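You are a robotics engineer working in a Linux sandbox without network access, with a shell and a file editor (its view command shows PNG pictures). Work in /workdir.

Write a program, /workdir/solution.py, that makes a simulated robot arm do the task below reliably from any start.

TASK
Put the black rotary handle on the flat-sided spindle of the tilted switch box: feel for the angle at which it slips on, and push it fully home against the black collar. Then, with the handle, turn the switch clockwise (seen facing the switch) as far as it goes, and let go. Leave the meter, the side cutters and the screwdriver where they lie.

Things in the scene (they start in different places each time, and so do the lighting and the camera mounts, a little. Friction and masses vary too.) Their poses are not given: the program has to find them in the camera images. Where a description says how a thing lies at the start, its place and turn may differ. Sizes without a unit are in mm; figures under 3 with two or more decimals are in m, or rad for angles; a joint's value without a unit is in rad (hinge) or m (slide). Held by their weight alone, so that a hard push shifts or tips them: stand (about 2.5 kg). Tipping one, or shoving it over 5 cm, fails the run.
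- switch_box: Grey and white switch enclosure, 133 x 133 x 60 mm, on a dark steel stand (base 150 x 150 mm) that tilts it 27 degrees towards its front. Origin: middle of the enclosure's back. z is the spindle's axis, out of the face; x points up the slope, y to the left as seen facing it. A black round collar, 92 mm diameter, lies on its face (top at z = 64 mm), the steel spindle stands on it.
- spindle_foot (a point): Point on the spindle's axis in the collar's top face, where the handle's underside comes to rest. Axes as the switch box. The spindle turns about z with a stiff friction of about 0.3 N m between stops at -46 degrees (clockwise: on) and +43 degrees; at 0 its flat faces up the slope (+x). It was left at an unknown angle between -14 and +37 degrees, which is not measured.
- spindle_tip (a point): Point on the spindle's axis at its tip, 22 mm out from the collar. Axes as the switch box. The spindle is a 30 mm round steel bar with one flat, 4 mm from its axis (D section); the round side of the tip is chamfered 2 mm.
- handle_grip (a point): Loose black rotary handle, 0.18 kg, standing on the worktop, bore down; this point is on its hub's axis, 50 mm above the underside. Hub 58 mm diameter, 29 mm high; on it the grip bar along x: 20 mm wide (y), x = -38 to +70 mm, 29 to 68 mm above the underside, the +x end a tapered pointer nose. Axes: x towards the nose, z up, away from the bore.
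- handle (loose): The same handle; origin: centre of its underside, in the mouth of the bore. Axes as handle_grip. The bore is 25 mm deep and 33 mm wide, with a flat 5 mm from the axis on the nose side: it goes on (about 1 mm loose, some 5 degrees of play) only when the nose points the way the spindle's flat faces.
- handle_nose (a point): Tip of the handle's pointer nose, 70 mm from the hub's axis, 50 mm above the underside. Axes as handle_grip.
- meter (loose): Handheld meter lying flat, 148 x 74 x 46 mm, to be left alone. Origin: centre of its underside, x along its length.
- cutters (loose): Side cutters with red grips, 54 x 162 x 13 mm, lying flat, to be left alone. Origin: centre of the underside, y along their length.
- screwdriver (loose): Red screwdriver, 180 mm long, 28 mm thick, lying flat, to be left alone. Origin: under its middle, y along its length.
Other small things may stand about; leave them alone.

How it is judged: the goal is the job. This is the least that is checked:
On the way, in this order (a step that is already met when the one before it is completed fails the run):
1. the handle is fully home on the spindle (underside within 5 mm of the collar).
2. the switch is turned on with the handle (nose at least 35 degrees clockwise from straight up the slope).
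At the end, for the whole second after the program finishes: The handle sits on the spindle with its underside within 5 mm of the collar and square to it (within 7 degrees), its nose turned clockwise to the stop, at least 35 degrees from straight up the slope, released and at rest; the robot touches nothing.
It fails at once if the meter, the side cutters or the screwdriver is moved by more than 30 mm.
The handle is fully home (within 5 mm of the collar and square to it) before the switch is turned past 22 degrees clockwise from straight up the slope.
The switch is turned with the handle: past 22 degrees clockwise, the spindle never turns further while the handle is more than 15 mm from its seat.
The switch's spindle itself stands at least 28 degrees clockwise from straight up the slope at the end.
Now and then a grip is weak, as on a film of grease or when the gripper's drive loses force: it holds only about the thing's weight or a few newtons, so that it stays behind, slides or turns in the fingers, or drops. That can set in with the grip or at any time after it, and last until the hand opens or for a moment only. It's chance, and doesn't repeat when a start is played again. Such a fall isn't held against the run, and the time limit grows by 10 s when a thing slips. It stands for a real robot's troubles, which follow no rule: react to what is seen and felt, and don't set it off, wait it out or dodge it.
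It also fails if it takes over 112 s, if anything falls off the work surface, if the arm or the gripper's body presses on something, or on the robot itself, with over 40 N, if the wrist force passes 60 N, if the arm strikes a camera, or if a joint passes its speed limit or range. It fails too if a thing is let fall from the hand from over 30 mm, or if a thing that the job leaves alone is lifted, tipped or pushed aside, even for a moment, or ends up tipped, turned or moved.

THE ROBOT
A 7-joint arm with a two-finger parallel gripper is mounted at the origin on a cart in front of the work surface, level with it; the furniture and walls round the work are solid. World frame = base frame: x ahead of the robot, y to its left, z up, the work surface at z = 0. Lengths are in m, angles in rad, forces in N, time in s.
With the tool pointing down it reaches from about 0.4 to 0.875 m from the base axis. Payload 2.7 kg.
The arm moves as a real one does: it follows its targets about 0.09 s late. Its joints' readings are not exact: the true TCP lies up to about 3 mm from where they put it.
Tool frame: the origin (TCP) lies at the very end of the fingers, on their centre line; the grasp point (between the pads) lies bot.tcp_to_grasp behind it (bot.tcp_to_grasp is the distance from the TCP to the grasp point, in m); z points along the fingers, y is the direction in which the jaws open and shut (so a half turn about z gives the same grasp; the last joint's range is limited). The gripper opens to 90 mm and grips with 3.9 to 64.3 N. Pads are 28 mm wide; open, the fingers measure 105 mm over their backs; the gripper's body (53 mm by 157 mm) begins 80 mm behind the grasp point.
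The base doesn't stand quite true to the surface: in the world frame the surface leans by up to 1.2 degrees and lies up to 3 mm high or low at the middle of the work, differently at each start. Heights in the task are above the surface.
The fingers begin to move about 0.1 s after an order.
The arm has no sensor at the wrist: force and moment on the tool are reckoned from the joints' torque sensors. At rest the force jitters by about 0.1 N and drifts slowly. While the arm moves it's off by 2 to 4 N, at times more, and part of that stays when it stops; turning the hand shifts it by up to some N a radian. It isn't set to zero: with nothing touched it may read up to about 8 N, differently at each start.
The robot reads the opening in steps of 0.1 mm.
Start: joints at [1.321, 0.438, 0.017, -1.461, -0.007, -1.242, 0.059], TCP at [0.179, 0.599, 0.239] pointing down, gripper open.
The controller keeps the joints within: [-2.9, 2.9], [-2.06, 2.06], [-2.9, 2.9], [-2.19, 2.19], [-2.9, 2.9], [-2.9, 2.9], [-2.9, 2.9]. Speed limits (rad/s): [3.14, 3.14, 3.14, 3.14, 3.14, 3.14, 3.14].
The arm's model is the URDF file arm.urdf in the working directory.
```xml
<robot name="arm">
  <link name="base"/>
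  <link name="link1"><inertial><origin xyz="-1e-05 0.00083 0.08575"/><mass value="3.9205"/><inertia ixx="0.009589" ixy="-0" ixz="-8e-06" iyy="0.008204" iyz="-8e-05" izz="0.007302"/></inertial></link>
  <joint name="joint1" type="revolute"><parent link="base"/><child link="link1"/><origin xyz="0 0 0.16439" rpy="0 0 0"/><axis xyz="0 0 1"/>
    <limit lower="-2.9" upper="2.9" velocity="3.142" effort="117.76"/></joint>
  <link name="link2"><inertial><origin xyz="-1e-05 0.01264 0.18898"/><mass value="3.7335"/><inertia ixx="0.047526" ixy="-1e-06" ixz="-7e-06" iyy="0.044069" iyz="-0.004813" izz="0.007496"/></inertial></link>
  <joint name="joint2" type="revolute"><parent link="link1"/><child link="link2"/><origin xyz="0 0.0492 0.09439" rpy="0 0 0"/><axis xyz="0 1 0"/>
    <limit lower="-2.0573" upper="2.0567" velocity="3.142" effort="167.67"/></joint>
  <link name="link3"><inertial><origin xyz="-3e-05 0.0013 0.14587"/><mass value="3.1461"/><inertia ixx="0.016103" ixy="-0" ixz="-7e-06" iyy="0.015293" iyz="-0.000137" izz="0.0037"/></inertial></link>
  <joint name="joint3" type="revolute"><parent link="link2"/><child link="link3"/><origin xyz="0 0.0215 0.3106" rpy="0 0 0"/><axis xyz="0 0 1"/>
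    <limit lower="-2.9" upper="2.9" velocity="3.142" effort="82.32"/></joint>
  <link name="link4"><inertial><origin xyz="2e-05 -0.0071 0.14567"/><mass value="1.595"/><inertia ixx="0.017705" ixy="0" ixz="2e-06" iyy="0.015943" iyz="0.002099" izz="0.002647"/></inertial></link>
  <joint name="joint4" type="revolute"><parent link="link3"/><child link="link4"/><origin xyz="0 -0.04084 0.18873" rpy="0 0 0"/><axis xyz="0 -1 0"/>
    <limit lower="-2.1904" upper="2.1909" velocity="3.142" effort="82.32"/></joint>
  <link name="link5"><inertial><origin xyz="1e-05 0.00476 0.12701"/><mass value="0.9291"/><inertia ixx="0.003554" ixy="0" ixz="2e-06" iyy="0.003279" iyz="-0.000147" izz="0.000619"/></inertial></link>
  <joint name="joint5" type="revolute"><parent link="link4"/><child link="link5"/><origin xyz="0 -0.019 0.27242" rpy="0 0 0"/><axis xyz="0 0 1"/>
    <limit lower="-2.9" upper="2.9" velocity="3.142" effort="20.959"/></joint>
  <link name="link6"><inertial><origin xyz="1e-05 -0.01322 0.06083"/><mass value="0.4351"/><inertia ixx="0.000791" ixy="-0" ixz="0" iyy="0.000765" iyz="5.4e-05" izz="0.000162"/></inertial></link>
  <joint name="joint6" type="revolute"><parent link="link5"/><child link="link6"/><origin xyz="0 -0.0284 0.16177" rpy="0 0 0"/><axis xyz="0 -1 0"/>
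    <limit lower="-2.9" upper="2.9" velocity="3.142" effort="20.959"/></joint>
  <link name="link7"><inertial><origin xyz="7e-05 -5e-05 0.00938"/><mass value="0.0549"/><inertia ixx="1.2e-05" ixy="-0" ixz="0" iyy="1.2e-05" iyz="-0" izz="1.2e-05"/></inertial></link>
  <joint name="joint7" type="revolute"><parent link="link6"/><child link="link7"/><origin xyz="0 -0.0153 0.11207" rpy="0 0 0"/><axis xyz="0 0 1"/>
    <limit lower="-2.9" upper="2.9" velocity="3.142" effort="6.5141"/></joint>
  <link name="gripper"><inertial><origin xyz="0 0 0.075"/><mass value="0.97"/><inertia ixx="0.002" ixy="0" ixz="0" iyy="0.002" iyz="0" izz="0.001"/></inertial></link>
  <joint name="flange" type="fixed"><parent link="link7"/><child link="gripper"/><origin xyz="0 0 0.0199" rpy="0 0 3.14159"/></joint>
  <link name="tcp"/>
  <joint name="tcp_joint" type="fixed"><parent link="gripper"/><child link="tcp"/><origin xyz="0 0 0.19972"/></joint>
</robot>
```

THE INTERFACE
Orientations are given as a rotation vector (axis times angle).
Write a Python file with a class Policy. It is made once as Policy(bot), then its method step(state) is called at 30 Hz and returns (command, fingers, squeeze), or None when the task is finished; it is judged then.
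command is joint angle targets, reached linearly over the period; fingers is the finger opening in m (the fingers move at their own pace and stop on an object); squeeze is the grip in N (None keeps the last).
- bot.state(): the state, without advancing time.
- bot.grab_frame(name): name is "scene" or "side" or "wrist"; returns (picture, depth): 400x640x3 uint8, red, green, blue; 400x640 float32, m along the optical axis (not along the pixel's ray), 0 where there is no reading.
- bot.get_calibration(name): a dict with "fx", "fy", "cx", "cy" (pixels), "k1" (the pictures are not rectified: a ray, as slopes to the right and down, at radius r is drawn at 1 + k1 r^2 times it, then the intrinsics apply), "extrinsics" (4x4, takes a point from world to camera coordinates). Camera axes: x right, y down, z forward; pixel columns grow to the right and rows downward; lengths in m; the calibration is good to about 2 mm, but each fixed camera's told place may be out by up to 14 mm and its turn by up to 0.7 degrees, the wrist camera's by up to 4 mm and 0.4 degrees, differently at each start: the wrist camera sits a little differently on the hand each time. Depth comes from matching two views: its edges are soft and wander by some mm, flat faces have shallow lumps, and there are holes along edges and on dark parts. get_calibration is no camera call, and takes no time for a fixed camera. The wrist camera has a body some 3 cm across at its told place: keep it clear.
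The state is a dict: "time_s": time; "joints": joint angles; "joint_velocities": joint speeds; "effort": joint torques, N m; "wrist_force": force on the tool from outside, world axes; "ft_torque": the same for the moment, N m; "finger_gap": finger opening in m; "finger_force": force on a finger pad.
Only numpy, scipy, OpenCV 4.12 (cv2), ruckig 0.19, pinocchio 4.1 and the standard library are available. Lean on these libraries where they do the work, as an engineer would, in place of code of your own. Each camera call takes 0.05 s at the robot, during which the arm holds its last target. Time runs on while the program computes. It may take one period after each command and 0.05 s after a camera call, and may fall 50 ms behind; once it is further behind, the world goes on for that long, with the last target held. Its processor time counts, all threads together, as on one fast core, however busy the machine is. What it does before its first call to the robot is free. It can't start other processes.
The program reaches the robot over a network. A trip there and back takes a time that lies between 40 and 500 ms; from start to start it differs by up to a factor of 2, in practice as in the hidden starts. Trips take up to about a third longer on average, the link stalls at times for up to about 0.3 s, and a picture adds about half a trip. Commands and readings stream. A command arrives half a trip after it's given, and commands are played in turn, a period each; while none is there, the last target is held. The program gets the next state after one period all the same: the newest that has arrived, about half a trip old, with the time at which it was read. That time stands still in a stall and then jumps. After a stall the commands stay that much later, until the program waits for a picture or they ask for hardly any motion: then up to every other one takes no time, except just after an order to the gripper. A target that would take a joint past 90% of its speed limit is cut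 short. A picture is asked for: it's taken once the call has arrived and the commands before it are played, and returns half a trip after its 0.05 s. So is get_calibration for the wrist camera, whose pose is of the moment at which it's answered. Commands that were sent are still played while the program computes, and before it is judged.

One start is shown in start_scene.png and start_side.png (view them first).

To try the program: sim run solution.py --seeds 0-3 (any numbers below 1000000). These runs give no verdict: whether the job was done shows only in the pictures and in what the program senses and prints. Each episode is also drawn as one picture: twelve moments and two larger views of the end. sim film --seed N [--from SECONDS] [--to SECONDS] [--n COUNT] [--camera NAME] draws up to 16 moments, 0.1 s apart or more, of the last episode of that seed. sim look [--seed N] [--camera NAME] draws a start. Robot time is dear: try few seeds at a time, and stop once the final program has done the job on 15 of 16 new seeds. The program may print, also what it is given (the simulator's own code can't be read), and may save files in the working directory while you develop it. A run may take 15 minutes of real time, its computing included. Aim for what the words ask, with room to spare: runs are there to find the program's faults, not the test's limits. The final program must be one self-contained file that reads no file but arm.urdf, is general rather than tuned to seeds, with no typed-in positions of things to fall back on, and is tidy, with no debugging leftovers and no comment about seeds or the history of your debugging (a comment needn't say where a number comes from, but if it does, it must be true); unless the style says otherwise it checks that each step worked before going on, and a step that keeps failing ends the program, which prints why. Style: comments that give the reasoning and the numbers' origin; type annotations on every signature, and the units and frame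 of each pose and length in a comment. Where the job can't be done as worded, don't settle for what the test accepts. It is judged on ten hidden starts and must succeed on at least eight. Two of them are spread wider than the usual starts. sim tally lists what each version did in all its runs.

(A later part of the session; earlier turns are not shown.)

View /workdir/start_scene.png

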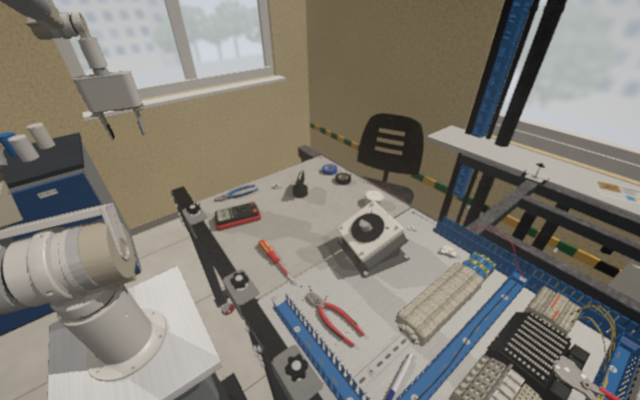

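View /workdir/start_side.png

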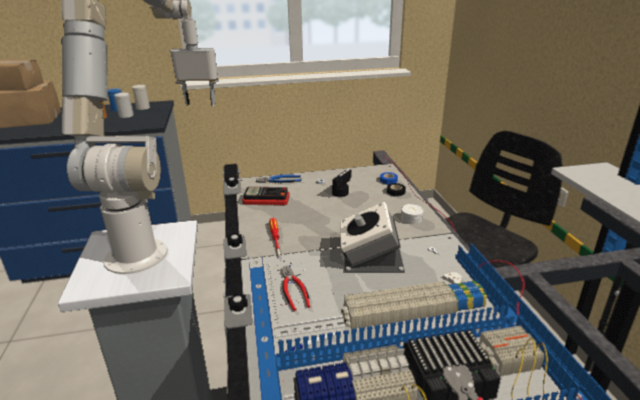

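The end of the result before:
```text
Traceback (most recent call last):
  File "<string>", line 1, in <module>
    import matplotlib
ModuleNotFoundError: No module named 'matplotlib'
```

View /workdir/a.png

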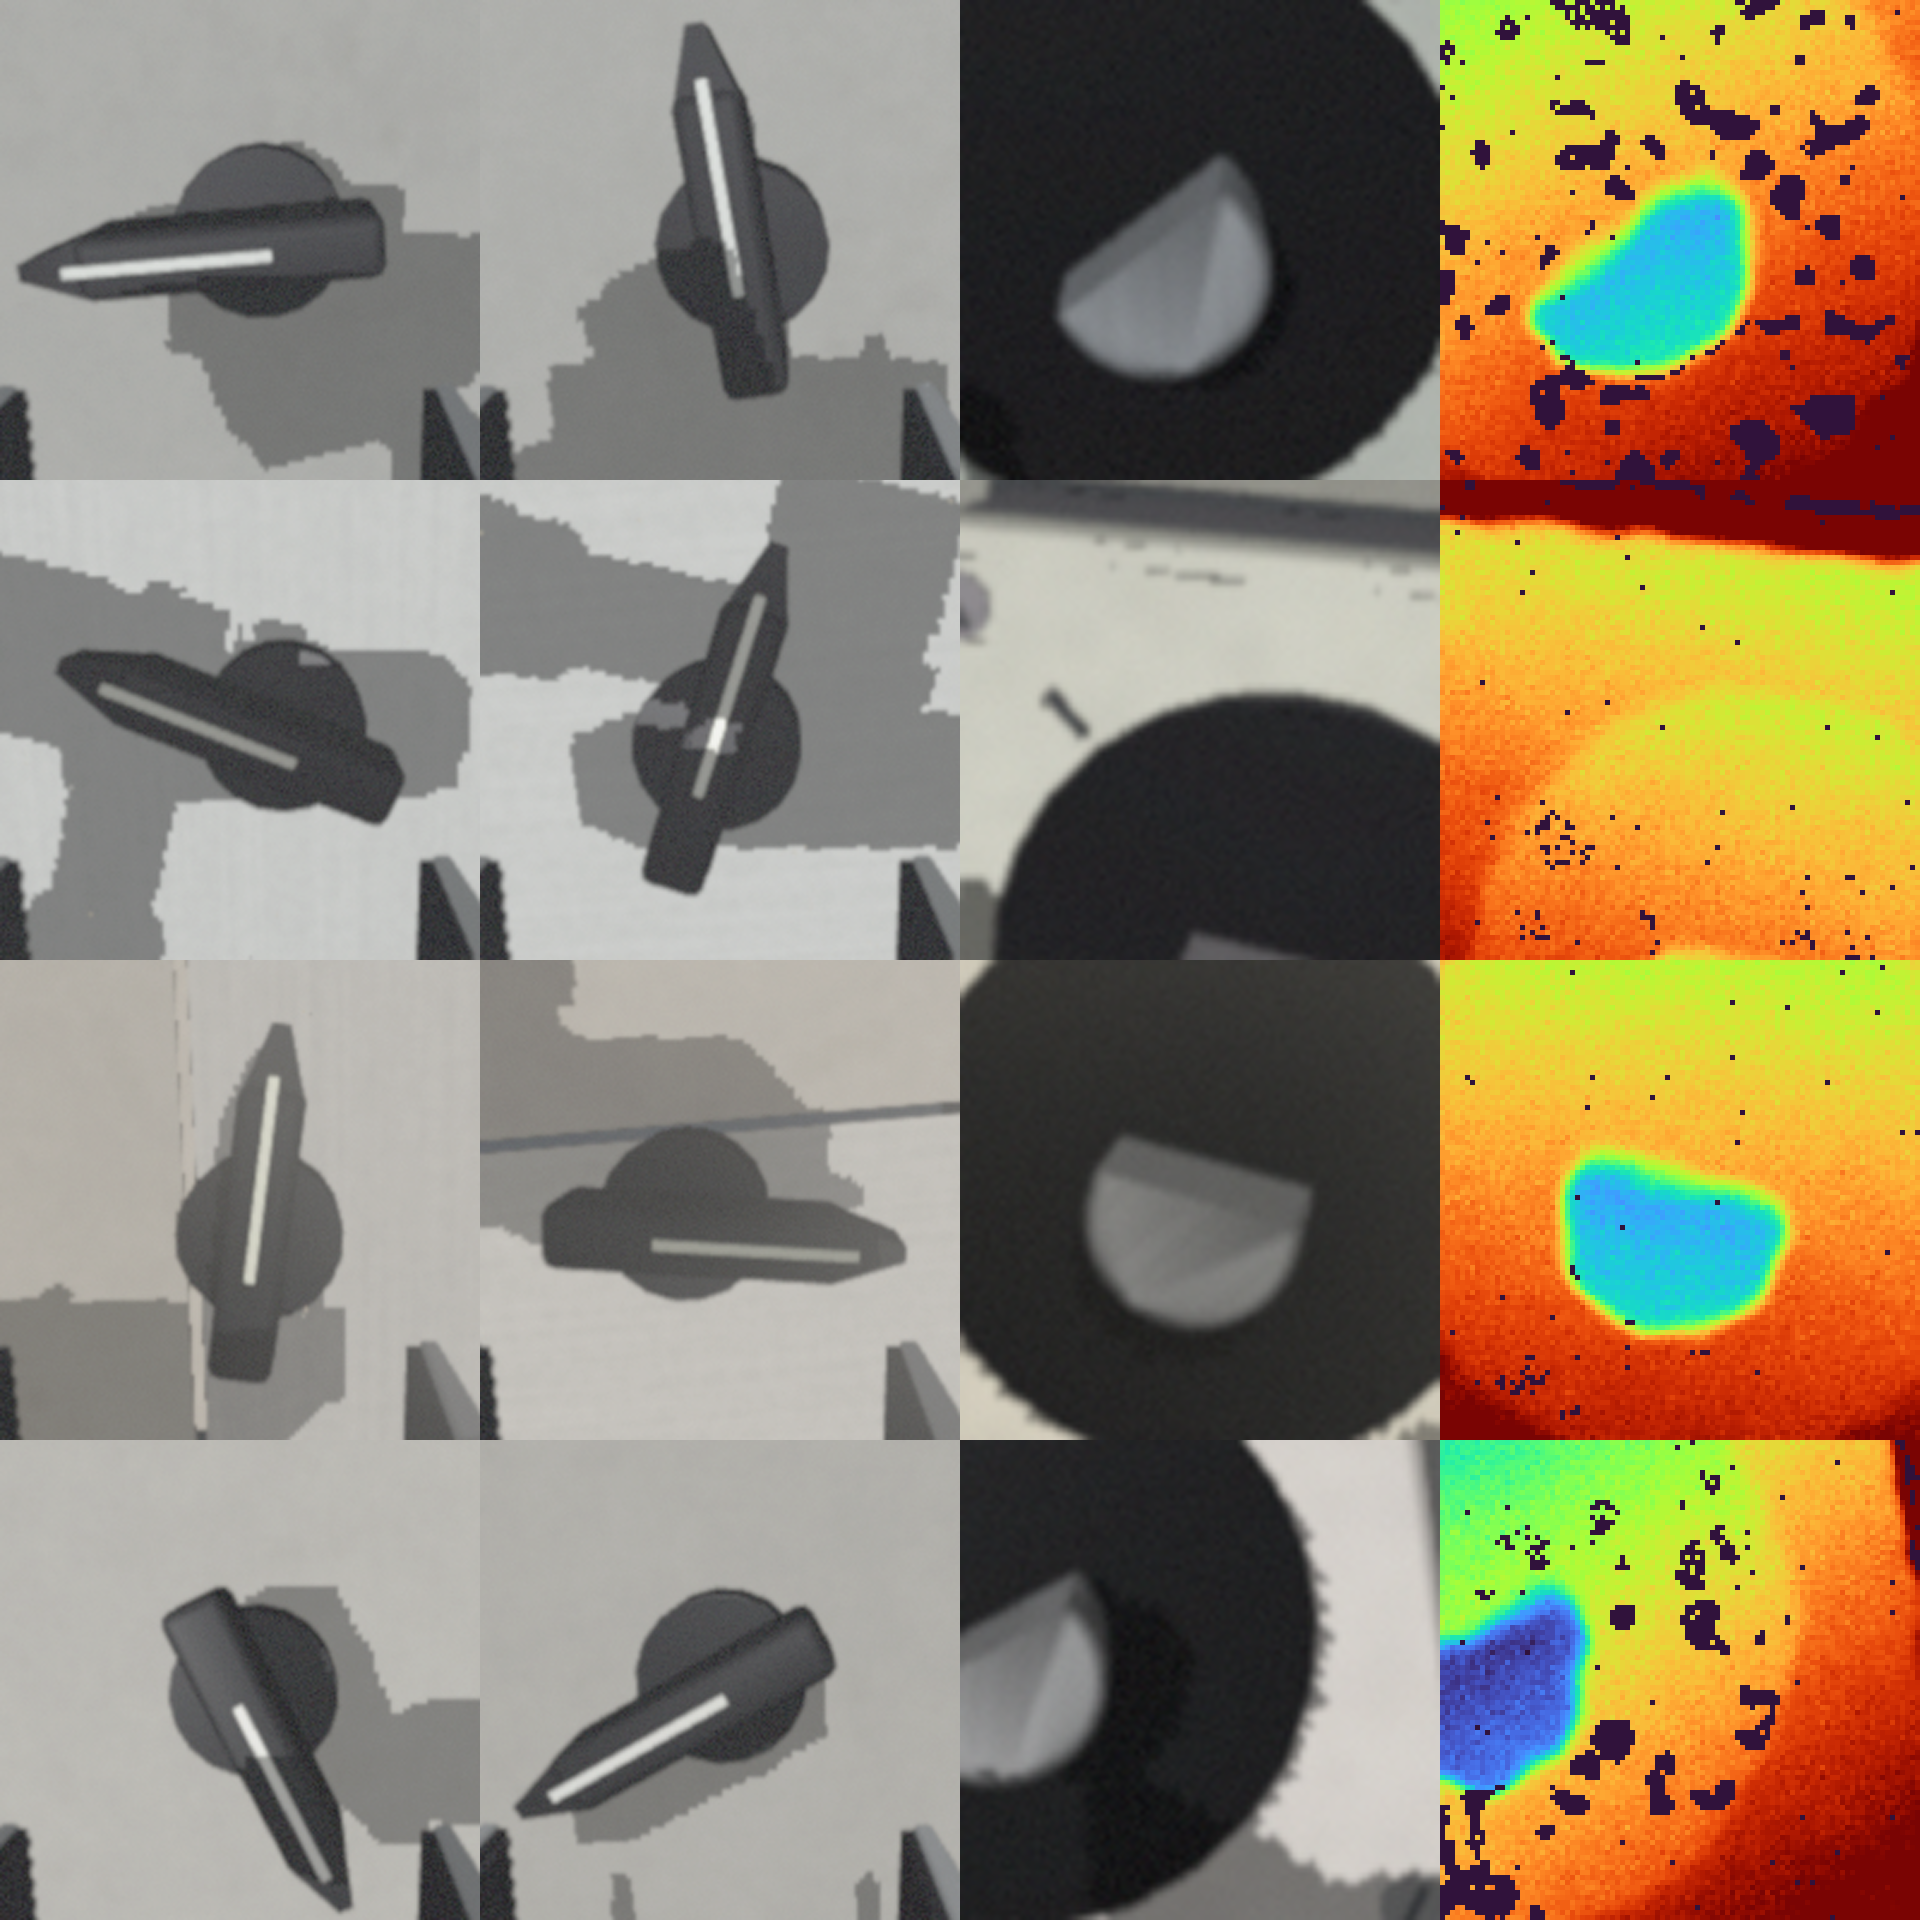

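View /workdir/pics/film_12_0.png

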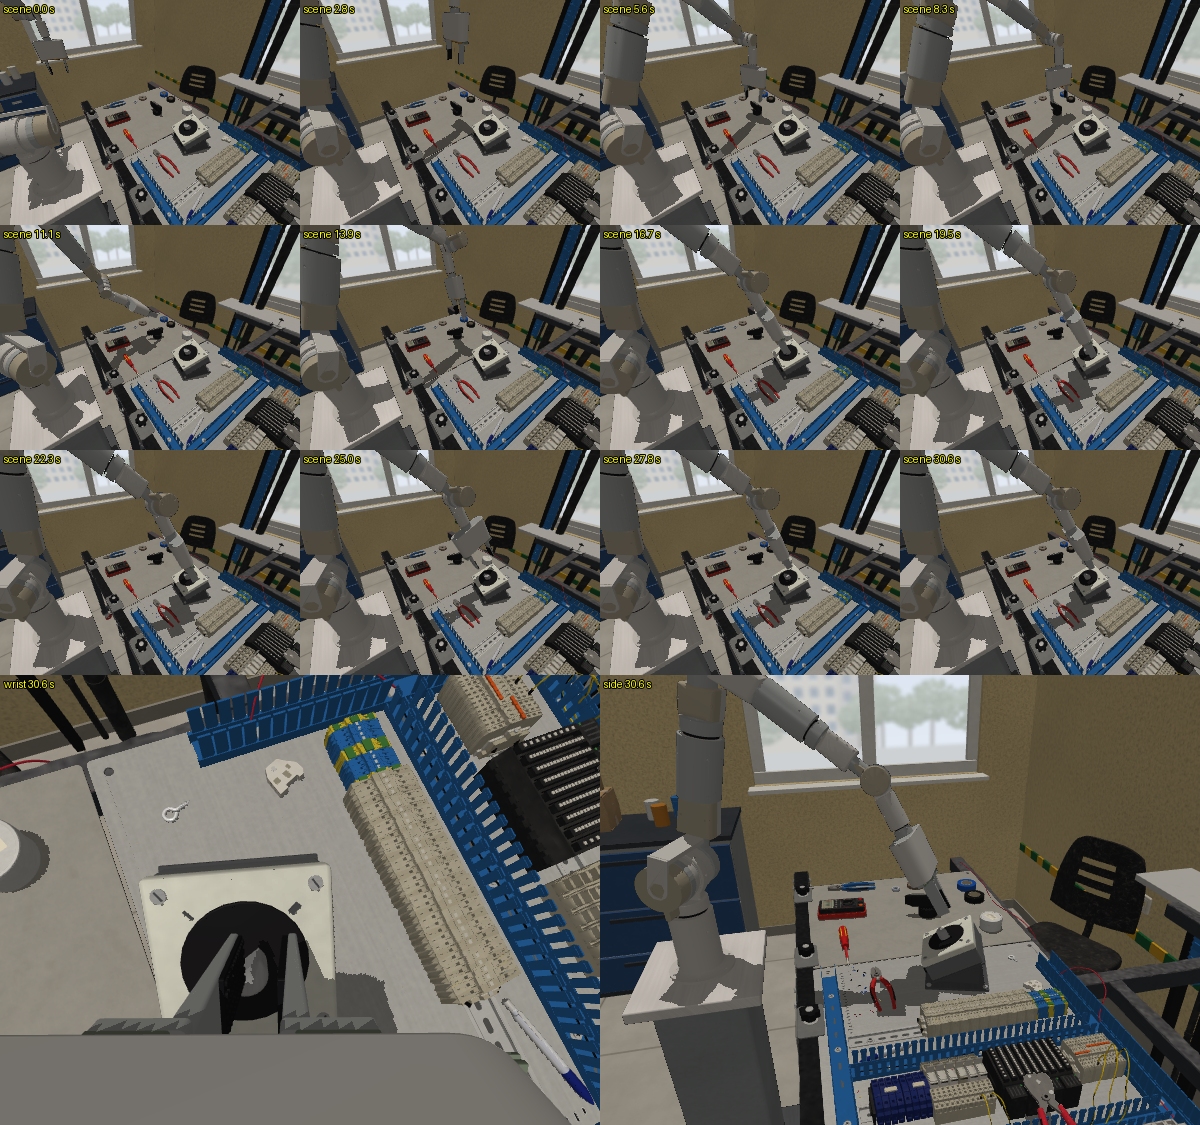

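```bash
cd /workdir; cat > part1.py <<'E'
"""Put the rotary handle on the switch's D spindle and turn the switch on.

Units are m, rad, N and s throughout. A Pose is a 4x4 matrix taking points from the frame it
describes to the world, unless its comment names another parent frame. The frames are:
  tool    origin at the finger tips, z along the fingers, y across the jaws, camera on the +x side
  table   origin on the work surface under the base, z its upward normal
  seat    origin at the spindle's foot, z out along the spindle, x up the slope
  handle  origin in the mouth of the bore, z away from the bore, x towards the nose
Angles about the seat's z count anticlockwise from straight up the slope.
"""
from __future__ import annotations

from collections import deque
from collections.abc import Generator, Sequence
from functools import cached_property, lru_cache
from typing import Any

import cv2
import numpy as np
import pinocchio as pin
import ruckig
from scipy import ndimage, optimize
from scipy.spatial.transform import Rotation

Array = np.ndarray
Pose = np.ndarray
Steps = Generator[None, None, Any]  # a piece of the job; it yields once per control period

PERIOD = 1 / 30  # s
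DEG = np.pi / 180  # rad

# From the task's description. Heights are along z of the seat or of the handle, in m.
SLOPE = 27 * DEG
COLLAR_RADIUS = 0.046
FACE_Z = -0.004
SPINDLE_RADIUS = 0.015
SPINDLE_LENGTH = 0.022
FLAT_OFFSET = 0.004
FLAT_RANGE = (-14 * DEG, 37 * DEG)
STOP_ANGLE = -46 * DEG
HUB_RADIUS = 0.029
HUB_TOP = 0.029
BAR_TOP = 0.068
BAR_WIDTH = 0.020
BAR_ENDS = (-0.038, 0.070)  # m along the handle's x

# The white pointer stripe on top of the bar, in m along the handle's x; measured against the hub's
# outline in wrist pictures.
STRIPE_ENDS = (-0.002, 0.058)


class Failure(Exception):
    """A step did not work; the message says why."""


# ---------------------------------------------------------------------------------------- geometry

def shift(x: float = 0.0, y: float = 0.0, z: float = 0.0) -> Pose:
    """A translation, in m along the axes of the frame it is applied to."""
    pose = np.eye(4)
    pose[:3, 3] = x, y, z
    return pose


def turn(axis: str, angle: float) -> Pose:
    """A rotation, in rad about an axis of the frame it is applied to."""
    pose = np.eye(4)
    pose[:3, :3] = Rotation.from_euler(axis, angle).as_matrix()
    return pose


def frame(origin: Array, z_axis: Array, x_hint: Array) -> Pose:
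    """The pose at origin (m) with this z axis and its x nearest to x_hint, all in one frame."""
    z = z_axis / np.linalg.norm(z_axis)
    y = np.cross(z, x_hint)
    y /= np.linalg.norm(y)
    pose = np.eye(4)
    pose[:3] = np.column_stack([np.cross(y, z), y, z, origin])
    return pose


def to_world(pose: Pose, points: Array) -> Array:
    """Points (m) in the pose's frame, given in its parent frame."""
    return points @ pose[:3, :3].T + pose[:3, 3]


def to_local(pose: Pose, points: Array) -> Array:
    """Points (m) in the pose's parent frame, given in its own frame."""
    return (points - pose[:3, 3]) @ pose[:3, :3]


def relative(parent: Pose, child: Pose) -> Pose:
    """The child's pose in the parent's frame, from the poses of both in a common frame."""
    return np.linalg.inv(parent) @ child


def heading(pose: Pose) -> float:
    """The angle (rad) of the pose's x axis about its parent's z."""
    return float(np.arctan2(pose[1, 0], pose[0, 0]))


def lean(pose: Pose) -> float:
    """The angle (rad) between the pose's z axis and its parent's."""
    return float(np.arccos(np.clip(pose[2, 2], -1, 1)))


def robust_fit(design: Array, values: Array, scale: float) -> Array:
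    """Linear least squares that discounts residuals beyond scale (in the values' unit)."""
    start = np.linalg.lstsq(design, values, rcond=None)[0]
    return optimize.least_squares(lambda c: (design @ c - values) / scale, start,
                                  lambda c: design / scale, loss="cauchy", max_nfev=25).x


def fit_plane(guess: Pose, points: Array) -> Pose:
    """The guess, lifted and tilted so that its xy plane runs through points (m, guess's frame)."""
    points = points[::len(points) // 2000 + 1]  # more points cost time and add no accuracy
    a, b, c = robust_fit(np.c_[points[:, :2], np.ones(len(points))], points[:, 2], 0.001)
    return guess @ frame(np.array([0, 0, c]), np.array([-a, -b, 1]), np.array([1, 0, 0]))


# -------------------------------------------------------------------------------------- perception

@lru_cache
def pixel_rays(shape: tuple[int, int], fx: float, fy: float, cx: float, cy: float,
               k1: float) -> Array:
    """Each pixel's ray in the camera frame at a depth of 1 m, the distortion undone."""
    rows, columns = np.indices(shape)
    x, y = (columns - cx) / fx, (rows - cy) / fy
    stretch = np.ones(shape)
    for _ in range(3):  # k1 is small, so this fixed-point iteration settles at once
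        stretch = 1 + k1 * (x * x + y * y) / stretch**2
    return np.dstack([x / stretch, y / stretch, np.ones(shape)])


class View:
    """One picture with its depth (m) and the camera's pose in the world."""

    def __init__(self, picture: Array, depth: Array, calibration: dict[str, Any],
                 pose: Pose) -> None:
        self.grey = cv2.cvtColor(picture.astype(np.float32), cv2.COLOR_RGB2GRAY)
        self.depth = depth
        self.lens = tuple(float(calibration[key]) for key in ("fx", "fy", "cx", "cy", "k1"))
        self.pose = pose

    @cached_property
    def cloud(self) -> Array:
        """Each pixel's point (m, camera frame); NaN where the depth has a hole."""
        depth = np.where(self.depth > 0, self.depth, np.nan)
        return pixel_rays(depth.shape, *self.lens) * depth[..., None]

    def points(self, pose: Pose) -> Array:
        """Each pixel's point, in m in the frame of the given world pose."""
        return to_world(relative(pose, self.pose), self.cloud)

    def sample(self, image: Array, pose: Pose, points: Array) -> Array:
        """The values of a per-pixel image where points (m, in the pose's frame) are drawn."""
        fx, fy, cx, cy, k1 = self.lens
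        seen = to_world(relative(self.pose, pose), points)
        x, y = seen[..., 0] / seen[..., 2], seen[..., 1] / seen[..., 2]
        stretch = 1 + k1 * (x * x + y * y)
        return ndimage.map_coordinates(image, [cy + fy * y * stretch, cx + fx * x * stretch],
                                       order=1, mode="nearest")

    def edges(self, pose: Pose, points: Array, towards_light: Array,
              reach: float) -> tuple[Array, Array]:
        """Find a dark-to-light edge within reach (m) of each point (m, in the pose's frame).

        Returns the points moved along their unit directions onto the edges, and which are clear.
        Edges in the picture are good to a fraction of a pixel, unlike those in the depth.
        """
        pitch, half_blur = 0.0002, 7  # m per sample; samples over half an edge's blur (2 pixels)
        offsets = np.arange(-reach - half_blur * pitch, reach + half_blur * pitch, pitch)
        lines = points[:, None] + offsets[:, None] * towards_light[:, None]
        profiles = self.sample(self.grey, pose, lines)
        # Choose by ratio: a shadow's border has a smaller ratio than black against white or steel,
        # though its difference may be larger. The added grey levels keep noise on black out.
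        ratios = (profiles[:, 2 * half_blur:] + 10) / (profiles[:, :-2 * half_blur] + 10)
        window = ratios.argmax(axis=1)[:, None] + np.arange(2 * half_blur + 1)
        rise = np.diff(np.take_along_axis(profiles, window, axis=1)).clip(1e-3) ** 2
        found = np.average(offsets[window[:, 1:]] - pitch / 2, weights=rise, axis=1)
        return points + found[:, None] * towards_light, ratios.max(axis=1) > 1.3


def blobs(mask: Array, least: int) -> list[Array]:
    """Masks of the connected regions of at least so many pixels, the largest first."""
    _, labels, stats, _ = cv2.connectedComponentsWithStats(mask.astype(np.uint8))
    areas = stats[:, cv2.CC_STAT_AREA]
    return [labels == k for k in np.argsort(-areas) if k > 0 and areas[k] >= least]


def find_table(view: View) -> Pose:
    """The table's world pose. Its lean keeps it within 15 mm of z = 0 over the work."""
    points = view.points(np.eye(4))
    points = points[np.abs(points[..., 2]) < 0.015]
    if len(points) < 5000:
        raise Failure("the work surface is not in view")
    return fit_plane(np.eye(4), points)


def spot_seat(view: View, table: Pose) -> Pose | None:
    """The seat's rough world pose from afar: the middle of a square face with the stand's slope."""
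    cloud = view.points(table)
    yaws = np.arange(0, 360, 3) * DEG
    uphill = np.column_stack([np.cos(yaws), np.sin(yaws), np.zeros_like(yaws)])
    normals = np.cos(SLOPE) * np.array([0, 0, 1]) - np.sin(SLOPE) * uphill
    # The whole face is higher than the handle, the tallest of the loose things.
    for blob in blobs((cloud[..., 2] > BAR_TOP + 0.007) & (cloud[..., 2] < 0.2), 1000):
        points = cloud[blob][::5]
        levels = np.round((points - points.mean(axis=0)) @ normals.T / 0.004).astype(int)
        votes = [np.bincount(column - levels.min()) for column in levels.T]
        best = int(np.argmax([vote.max() for vote in votes]))
        face = points[np.abs(levels[:, best] - levels.min() - votes[best].argmax()) <= 1]
        pose = frame(face.mean(axis=0), normals[best], uphill[best])
        low, high = np.percentile(to_local(pose, face)[:, :2], [1, 99], axis=0)
        if np.all(np.abs(high - low - 0.133) < 0.025):  # the face is 133 mm square
            return table @ pose @ shift(*(low + high) / 2, -FACE_Z / 2)
    return None


def measure_seat(view: View, guess: Pose, reach: float) -> Pose | None:
    """The seat's world pose from close by, given a guess whose origin is within reach (m).

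    The plane comes from the depth of the white face, the centre from the collar's outline.
    """
    cloud = view.points(guess)
    face = ((np.abs(cloud[..., 0]) < 0.062) & (np.abs(cloud[..., 1]) < 0.062)
            & (np.hypot(cloud[..., 0], cloud[..., 1]) > COLLAR_RADIUS + 0.003)
            & (np.abs(cloud[..., 2] - FACE_Z) < 0.012))
    if face.sum() < 1500:
        return None
    seat = fit_plane(guess, cloud[face]) @ shift(z=-FACE_Z)
    covered = cv2.dilate((cloud[..., 2] > 0.015).astype(np.uint8), np.ones((7, 7), np.uint8))
    angles = np.arange(0, 360, 2) * DEG
    outward = np.column_stack([np.cos(angles), np.sin(angles), np.zeros_like(angles)])
    for search in (reach, 0.002):
        # On the camera's side the collar's wall shows, and the outline is the wall's foot.
        rim = COLLAR_RADIUS * outward
        rim[outward @ to_local(seat, view.pose[:3, 3]) > COLLAR_RADIUS, 2] = FACE_Z
        rim, clear = view.edges(seat, rim, outward, search)
        rim = rim[clear & (view.sample(covered, seat, rim) == 0), :2]
        if len(rim) < 40:
            return None
        fit = optimize.least_squares(  # residuals in units of 0.3 mm, about half a pixel
            lambda c: (np.linalg.norm(rim - c[:2], axis=1) - c[2]) / 0.0003,
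            [0, 0, COLLAR_RADIUS], loss="soft_l1" if search > 0.002 else "cauchy")
        seat = seat @ shift(*fit.x[:2])
    print('  collar', np.round(fit.x*1e3,2), len(rim), np.sum(np.abs(fit.fun) < 2)) #DBG
    is_collar = np.sum(np.abs(fit.fun) < 2) >= 40 and abs(fit.x[2] - COLLAR_RADIUS) < 0.002
    return seat if is_collar else None


def measure_flat(view: View, seat: Pose) -> float | None:
    """The way the spindle's flat seems to face, in rad about the seat's z."""
    eye = to_local(seat, view.pose[:3, 3])  # m, seat frame
    along = np.linspace(-0.010, 0.010, 21)  # m; short of the flat's chamfered ends

    def outline(angle: float) -> Array:
        """Where the flat borders on the black collar (m, seat frame turned by angle)."""
        faces_eye = eye[0] * np.cos(angle) + eye[1] * np.sin(angle) > FLAT_OFFSET
        return np.array([(FLAT_OFFSET, y, 0 if faces_eye else SPINDLE_LENGTH) for y in along])

    def contrast(angle: float) -> float:
        """How much lighter the picture is 1.5 mm inside that outline than outside it."""
        sides = outline(angle) + np.array([[[-0.0015, 0, 0]], [[0.0015, 0, 0]]])
        inside, outside = np.log(view.sample(view.grey, seat @ turn("z", angle), sides) + 10)
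        return float(np.mean(inside - outside))

    angle = max(np.arange(FLAT_RANGE[0] - 6 * DEG, FLAT_RANGE[1] + 7 * DEG, 3 * DEG), key=contrast)
    inward = np.tile([-1.0, 0, 0], (len(along), 1))
    edge, clear = view.edges(seat @ turn("z", angle), outline(angle), inward, 0.003)
    if clear.sum() < 12:
        return None
    slope, offset = robust_fit(np.c_[along, np.ones_like(along)][clear], edge[clear, 0], 0.0002)
    print('  flat offset', round(offset*1e3,2)) #DBG
    return float(angle - np.arctan(slope)) if abs(offset - FLAT_OFFSET) < 0.002 else None


def measure_handle(view: View, guess: Pose, up: Array | None = None) -> Pose | None:
    """The handle's world pose from its stripe, which must be within some 40 mm of the guess's.

    The stripe shows against the black bar whatever lies behind, and while the handle is held.
    It tells neither the roll about itself nor which end is the nose: these are the guess's. If the
    handle's z axis is known (up, world frame), that replaces the pitch read from the depth.
    """
    length, middle = STRIPE_ENDS[1] - STRIPE_ENDS[0], sum(STRIPE_ENDS) / 2
    expected = guess @ shift(middle, 0, BAR_TOP)
    cloud = view.points(expected)
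    # A top hat keeps what is light and narrow; the stripe is 3 mm wide, the kernel 7 mm.
    size = int(0.007 * view.lens[0] / to_local(view.pose, expected[:3, 3])[2]) | 1
    ridge = cv2.morphologyEx(np.log(view.grey + 10), cv2.MORPH_TOPHAT, np.ones((size, size)))
    near = (np.einsum("ijk,ijk->ij", cloud, cloud) < 0.07**2) & (np.abs(cloud[..., 2]) < 0.03)
    around = cv2.dilate(near.astype(np.uint8), np.ones((5, 5), np.uint8)) > 0  # bridges holes
    for blob in blobs((ridge > 0.5) & around, 100):
        points = cloud[blob & near]
        if len(points) < 50:
            continue
        line = cv2.fitLine((points * 1000).astype(np.float32), cv2.DIST_HUBER, 0, 0.01, 0.001)
        x_axis, centre = line[:3, 0] * np.sign(line[0, 0]), line[3:, 0] / 1000
        along = (points - centre) @ x_axis
        z_axis = np.cross(x_axis, [0, 1, 0]) if up is None else up @ expected[:3, :3]
        stripe = expected @ frame(centre + x_axis * (along.min() + along.max()) / 2, z_axis, x_axis)
        inward = np.array([[1.0, 0, 0], [-1.0, 0, 0]])
        ends, clear = view.edges(stripe, -inward * np.ptp(along) / 2, inward, 0.004)
        print('  stripe len', round(np.ptp(ends[:, 0])*1e3,2), round(np.ptp(along)*1e3,2), 'pitch', round(float(x_axis[2]/DEG),2), len(points)) #DBG
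        if clear.all() and abs(np.ptp(ends[:, 0]) - length) < 0.004:
            return stripe @ shift(ends[:, 0].mean() - middle, 0, -BAR_TOP)
    return None


def handle_distance(points: Array) -> Array:
    """About the signed distance (m) from points (m, handle frame) to the handle's surface."""
    x, y, z = np.moveaxis(points, -1, 0)
    hub = np.maximum(np.hypot(x, y) - HUB_RADIUS, np.maximum(-z, z - HUB_TOP))
    half_width = np.interp(x, [0.048, BAR_ENDS[1]], [BAR_WIDTH / 2, 0.003])  # the nose tapers
    bar = np.maximum.reduce([BAR_ENDS[0] - x, x - BAR_ENDS[1], np.abs(y) - half_width,
                             HUB_TOP - z, z - BAR_TOP])
    return np.minimum(hub, bar)


def spot_handle(view: View, table: Pose) -> Pose | None:
    """The standing handle's rough world pose: the dark thing that has its shape."""
    cloud = view.points(table)
    height = cloud[..., 2]
    bare = np.abs(height) < 0.005
    if not bare.any():
        return None
    dark = view.grey < 0.6 * np.percentile(view.grey[bare], 75)
    raised = dark & (height > 0.015) & (height < BAR_TOP + 0.015)
    best, best_share = None, 0.75  # share of a blob's points within 4 mm of the handle's shape
    for blob in blobs(cv2.dilate(raised.astype(np.uint8), np.ones((7, 7), np.uint8)), 500):
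        points = cloud[blob & raised]
        top = points[points[:, 2] > BAR_TOP - 0.013, :2]  # above the 46 mm meter
        if len(top) < 60:
            continue
        axis = np.linalg.eigh(np.cov(top.T))[1][:, 1]
        low, high = np.percentile((top - top.mean(axis=0)) @ axis, [1, 99])
        if not 0.07 < high - low < 0.13:  # the bar is 108 mm long
            continue
        points = points[::len(points) // 500 + 1]
        for nose in (axis, -axis):  # only one way round does the hub fit as well as the bar
            start = top.mean(axis=0) + axis * (low + high) / 2 - nose * sum(BAR_ENDS) / 2
            fit = optimize.least_squares(
                lambda c: handle_distance(to_local(shift(*c[:2]) @ turn("z", c[2]), points)) / 0.004,
                [*start, np.arctan2(nose[1], nose[0])], loss="soft_l1", x_scale=[1, 1, 20],
                max_nfev=12)
            share = np.mean(np.abs(fit.fun) < 1)
            print('  cand', np.round(fit.x,3), round(share,2), round(fit.cost/len(points),3)) #DBG
            if share > best_share:
                best, best_share = table @ shift(*fit.x[:2]) @ turn("z", fit.x[2]), share
    return best

E
cat > t1.py <<'E'
from part1 import *
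import pickle,glob,time
np.set_printoptions(precision=2,suppress=True,linewidth=150)
for f in sorted(glob.glob('data/w_*')):
    D,log=pickle.load(open(f,'rb'));print('=====',f)
    V=[View(*d[1],d[2],np.linalg.inv(d[2]['extrinsics'])) for d in D]
    t=time.process_time();tb=find_table(V[0]);s=spot_seat(V[0],tb);h=spot_handle(V[0],tb);print('t',time.process_time()-t)
    print('table',tb[:3,2]/DEG,tb[2,3]*1e3,[find_table(v)[:2,2]/DEG for v in V[1:3]]);print('seat',s[:3,3]*1e3,heading(s)/DEG,'handle',h[:3,3]*1e3,heading(h)/DEG)
    for v in V[4:]:
        m=measure_seat(v,s,.012)
        if m is None: print(None);continue
        fl=measure_flat(v,m)
        print(m[:3,3]*1e3,m[:2,2]/DEG,lean(relative(tb,m))/DEG,fl and fl/DEG)
    for v in V[1:3]:
        spot_handle(v,tb)
        m=measure_handle(v,h,tb[:3,2])
        if m is None: print(None);continue
        a=np.r_[50:131:4,230:311:4]*DEG;o=np.c_[np.cos(a),np.sin(a),0*a];rim=o*.029;rim[o@to_local(m,v.pose[:3,3])<.029,2]=.029
        e,c=v.edges(m,rim,o,.004);e=e[c,:2]
        fit=optimize.least_squares(lambda c:(np.linalg.norm(e-c[:2],axis=1)-c[2])/.0003,[0,0,.029],loss='cauchy')
        print('H',relative(tb,m)[:3,3]*1e3,heading(m)/DEG,'hub',fit.x*1e3,len(e))
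E
python3 t1.py
```

```text
===== data/w_1799188752292.pkl
  cand [0.62 0.12 1.66] 0.95 0.102
  cand [ 0.62  0.14 -1.48] 0.82 0.276
t 0.12576003200000008
table [ 0.3  -0.87 57.29] 5.070572459618094 [array([ 0.55, -0.74]), array([ 0.66, -0.51])]
seat [ 600.88 -165.78  104.47] -18.36444837126534 handle [619.33 125.27   3.71] 94.9923131363077
  collar [-0.02 -0.   45.13] 180 179
  flat offset 4.02
[ 590.92 -165.7   101.78] [-24.61   6.45] 26.879111171416724 35.67528635791437
  collar [ 0.01  0.   45.07] 150 145
  flat offset 3.17
[ 590.59 -166.41  101.55] [-24.59   6.49] 26.86904344048654 42.48899221765544
  collar [ 0.01  0.01 45.24] 169 168
  flat offset 4.13
[ 594.02 -164.13  101.86] [-24.9    6.77] 27.29903672414975 35.1684254627531
  collar [ 0.02  0.02 45.01] 120 116
  flat offset 1.55
[ 591.18 -166.26  101.6 ] [-24.57   6.48] 26.850287649711962 None
  cand [0.62 0.12 1.67] 0.89 0.223
  cand [ 0.62  0.14 -1.46] 0.77 0.341
  cand [ 0.64 -0.12  2.83] 0.81 0.284
  cand [ 0.61 -0.12 -0.27] 0.82 0.267
  stripe len 60.65 62.48 pitch -0.97 603
H [619.89 122.14  -3.26] 95.14720212010819 hub [ 2.67  0.15 28.3 ] 42
  cand [0.62 0.12 1.66] 0.97 0.085
  cand [ 0.62  0.14 -1.5 ] 0.84 0.232
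  stripe len 60.64 61.03 pitch -0.73 599
H [624.76 119.2   -0.28] 95.00974569071892 hub [ 3.03  0.4  28.32] 42
===== data/w_1799188753726.pkl
  cand [ 0.6  -0.2   1.16] 0.96 0.098
  cand [ 0.61 -0.18 -1.99] 0.82 0.281
t 0.055932973
table [-0.81 -0.44 57.29] -12.573643345335286 [array([-0.48, -0.51]), array([-0.58, -0.23])]
seat [541.78 162.87 102.41] 2.7912988559975367 handle [ 600.23 -201.86   -5.66] 66.5191696903425
  collar [ 0.02  0.01 45.25] 179 175
  flat offset 3.97
[535.79 162.39  99.59] [-26.56  -1.55] 26.83568758811886 -8.005168286226366
  collar [ 0.01  0.01 45.43] 180 179
  flat offset 3.89
[536.61 161.87  99.67] [-26.47  -1.35] 26.727881875367967 -8.021428461884602
  collar [ 0.02  0.01 45.45] 168 163
  flat offset 3.97
[537.73 163.13 100.14] [-26.86  -1.66] 27.18929395088142 -7.951556631091467
  collar [ 0.01  0.01 45.22] 120 117
  flat offset 4.08
[536.37 162.48 100.19] [-26.46  -1.66] 26.737826866497834 -8.155143522399197
  cand [ 0.6  -0.2   1.19] 0.96 0.079
  cand [ 0.6  -0.18 -1.93] 0.87 0.218
  stripe len 60.9 62.35 pitch -0.42 565
H [ 595.91 -200.01   -0.68] 67.79846763302353 hub [ 2.81  0.01 28.33] 42
  cand [ 0.6  -0.2   1.18] 0.97 0.127
  cand [ 0.61 -0.18 -1.99] 0.84 0.301
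  stripe len 61.07 61.75 pitch -0.37 552
H [ 597.47 -202.95    2.35] 67.64326356206034 hub [ 3.26  0.12 28.52] 42
===== data/w_1799188753739.pkl
  cand [ 0.63 -0.11  3.03] 0.83 0.277
  cand [ 0.61 -0.1  -0.11] 0.97 0.087
t 0.06459847800000018
table [ 1.28  0.04 57.28] 8.912132076150515 [array([1.55, 0.02]), array([1.41, 0.17])]
seat [566.62 159.21 101.96] 14.856658435446226 handle [ 607.7  -104.61   -4.56] -6.535915484179723
  collar [-0.01  0.   45.48] 180 180
  flat offset 3.9
[560.52 158.12  99.14] [-23.82  -6.75] 26.83885013244578 -11.997004216417134
  collar [ 0.    0.   45.47] 180 177
  flat offset 4.01
[561.38 153.27  98.29] [-23.85  -6.46] 26.796248074460138 -10.551470379608208
  collar [ 0.03  0.   45.59] 180 179
  flat offset 4.09
[565.28 159.34 101.17] [-24.06  -6.89] 27.139560147364747 -11.64943204807184
  collar [ 0.03 -0.   45.31] 128 128
  flat offset 4.02
[561.   157.54  98.91] [-23.73  -6.86] 26.777747765595624 -11.591648197566041
  cand [ 0.6   0.1  -2.86] 0.66 0.525
  cand [0.57 0.1  0.57] 0.47 0.65
  cand [ 0.62 -0.1   3.02] 0.86 0.255
  cand [ 0.6  -0.1  -0.14] 0.98 0.108
  stripe len 60.85 61.31 pitch -0.76 506
H [ 602.13 -102.94   -1.26] -7.646330429740779 hub [ 3.01 -0.04 28.61] 42
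  cand [ 0.62 -0.11  2.98] 0.88 0.198
  cand [ 0.6  -0.11 -0.14] 0.97 0.079
  stripe len 60.53 60.6 pitch -0.58 419
H [ 603.21 -108.54    1.85] -7.905855640905527 hub [ 2.67  0.19 28.39] 42
===== data/w_1799188753835.pkl
  cand [ 0.54  0.11 -2.68] 0.95 0.099
  cand [0.52 0.1  0.48] 0.81 0.283
t 0.056118734
table [-0.   -0.55 57.29] -1.305307985068668 [array([ 0.21, -0.37]), array([-0.05, -0.7 ])]
seat [ 560.41 -161.8   101.98] -21.259990188434504 handle [538.09 106.6   -0.27] -153.5685325557949
  collar [ 0.02  0.02 45.13] 165 165
  flat offset 3.97
[ 552.69 -164.98   96.67] [-25.15   5.75] 26.887928560204756 25.8782322125913
  collar [-0.01 -0.01 45.2 ] 145 144
  flat offset 4.3
[ 552.7  -165.68   95.88] [-25.09   5.76] 26.830107807065804 25.80380980762261
  collar [ 0.01  0.01 45.12] 162 156
  flat offset 3.88
[ 555.34 -162.5    96.51] [-25.     5.73] 26.714420412908325 28.45320093374596
  collar [ 0.02 -0.   44.98] 119 118
  flat offset 6.17
[ 553.08 -164.94   95.94] [-25.01   5.77] 26.745005623799678 None
  cand [ 0.6  -0.12  2.87] 0.71 0.458
  cand [ 0.57 -0.11 -0.2 ] 0.69 0.466
  cand [ 0.54  0.11 -2.69] 0.85 0.218
  cand [0.53 0.1  0.46] 0.76 0.33
  stripe len 60.5 62.13 pitch -0.33 528
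H [540.53 108.29  -2.97] -154.25834748997346 hub [ 3.16  0.09 28.24] 42
  cand [ 0.54  0.1  -2.69] 0.98 0.077
  cand [0.53 0.1  0.47] 0.86 0.2
  stripe len 60.49 63.73 pitch -0.79 599
H [546.08 105.52  -0.75] -154.29659756680195 hub [ 2.82 -0.27 28.21] 42
```

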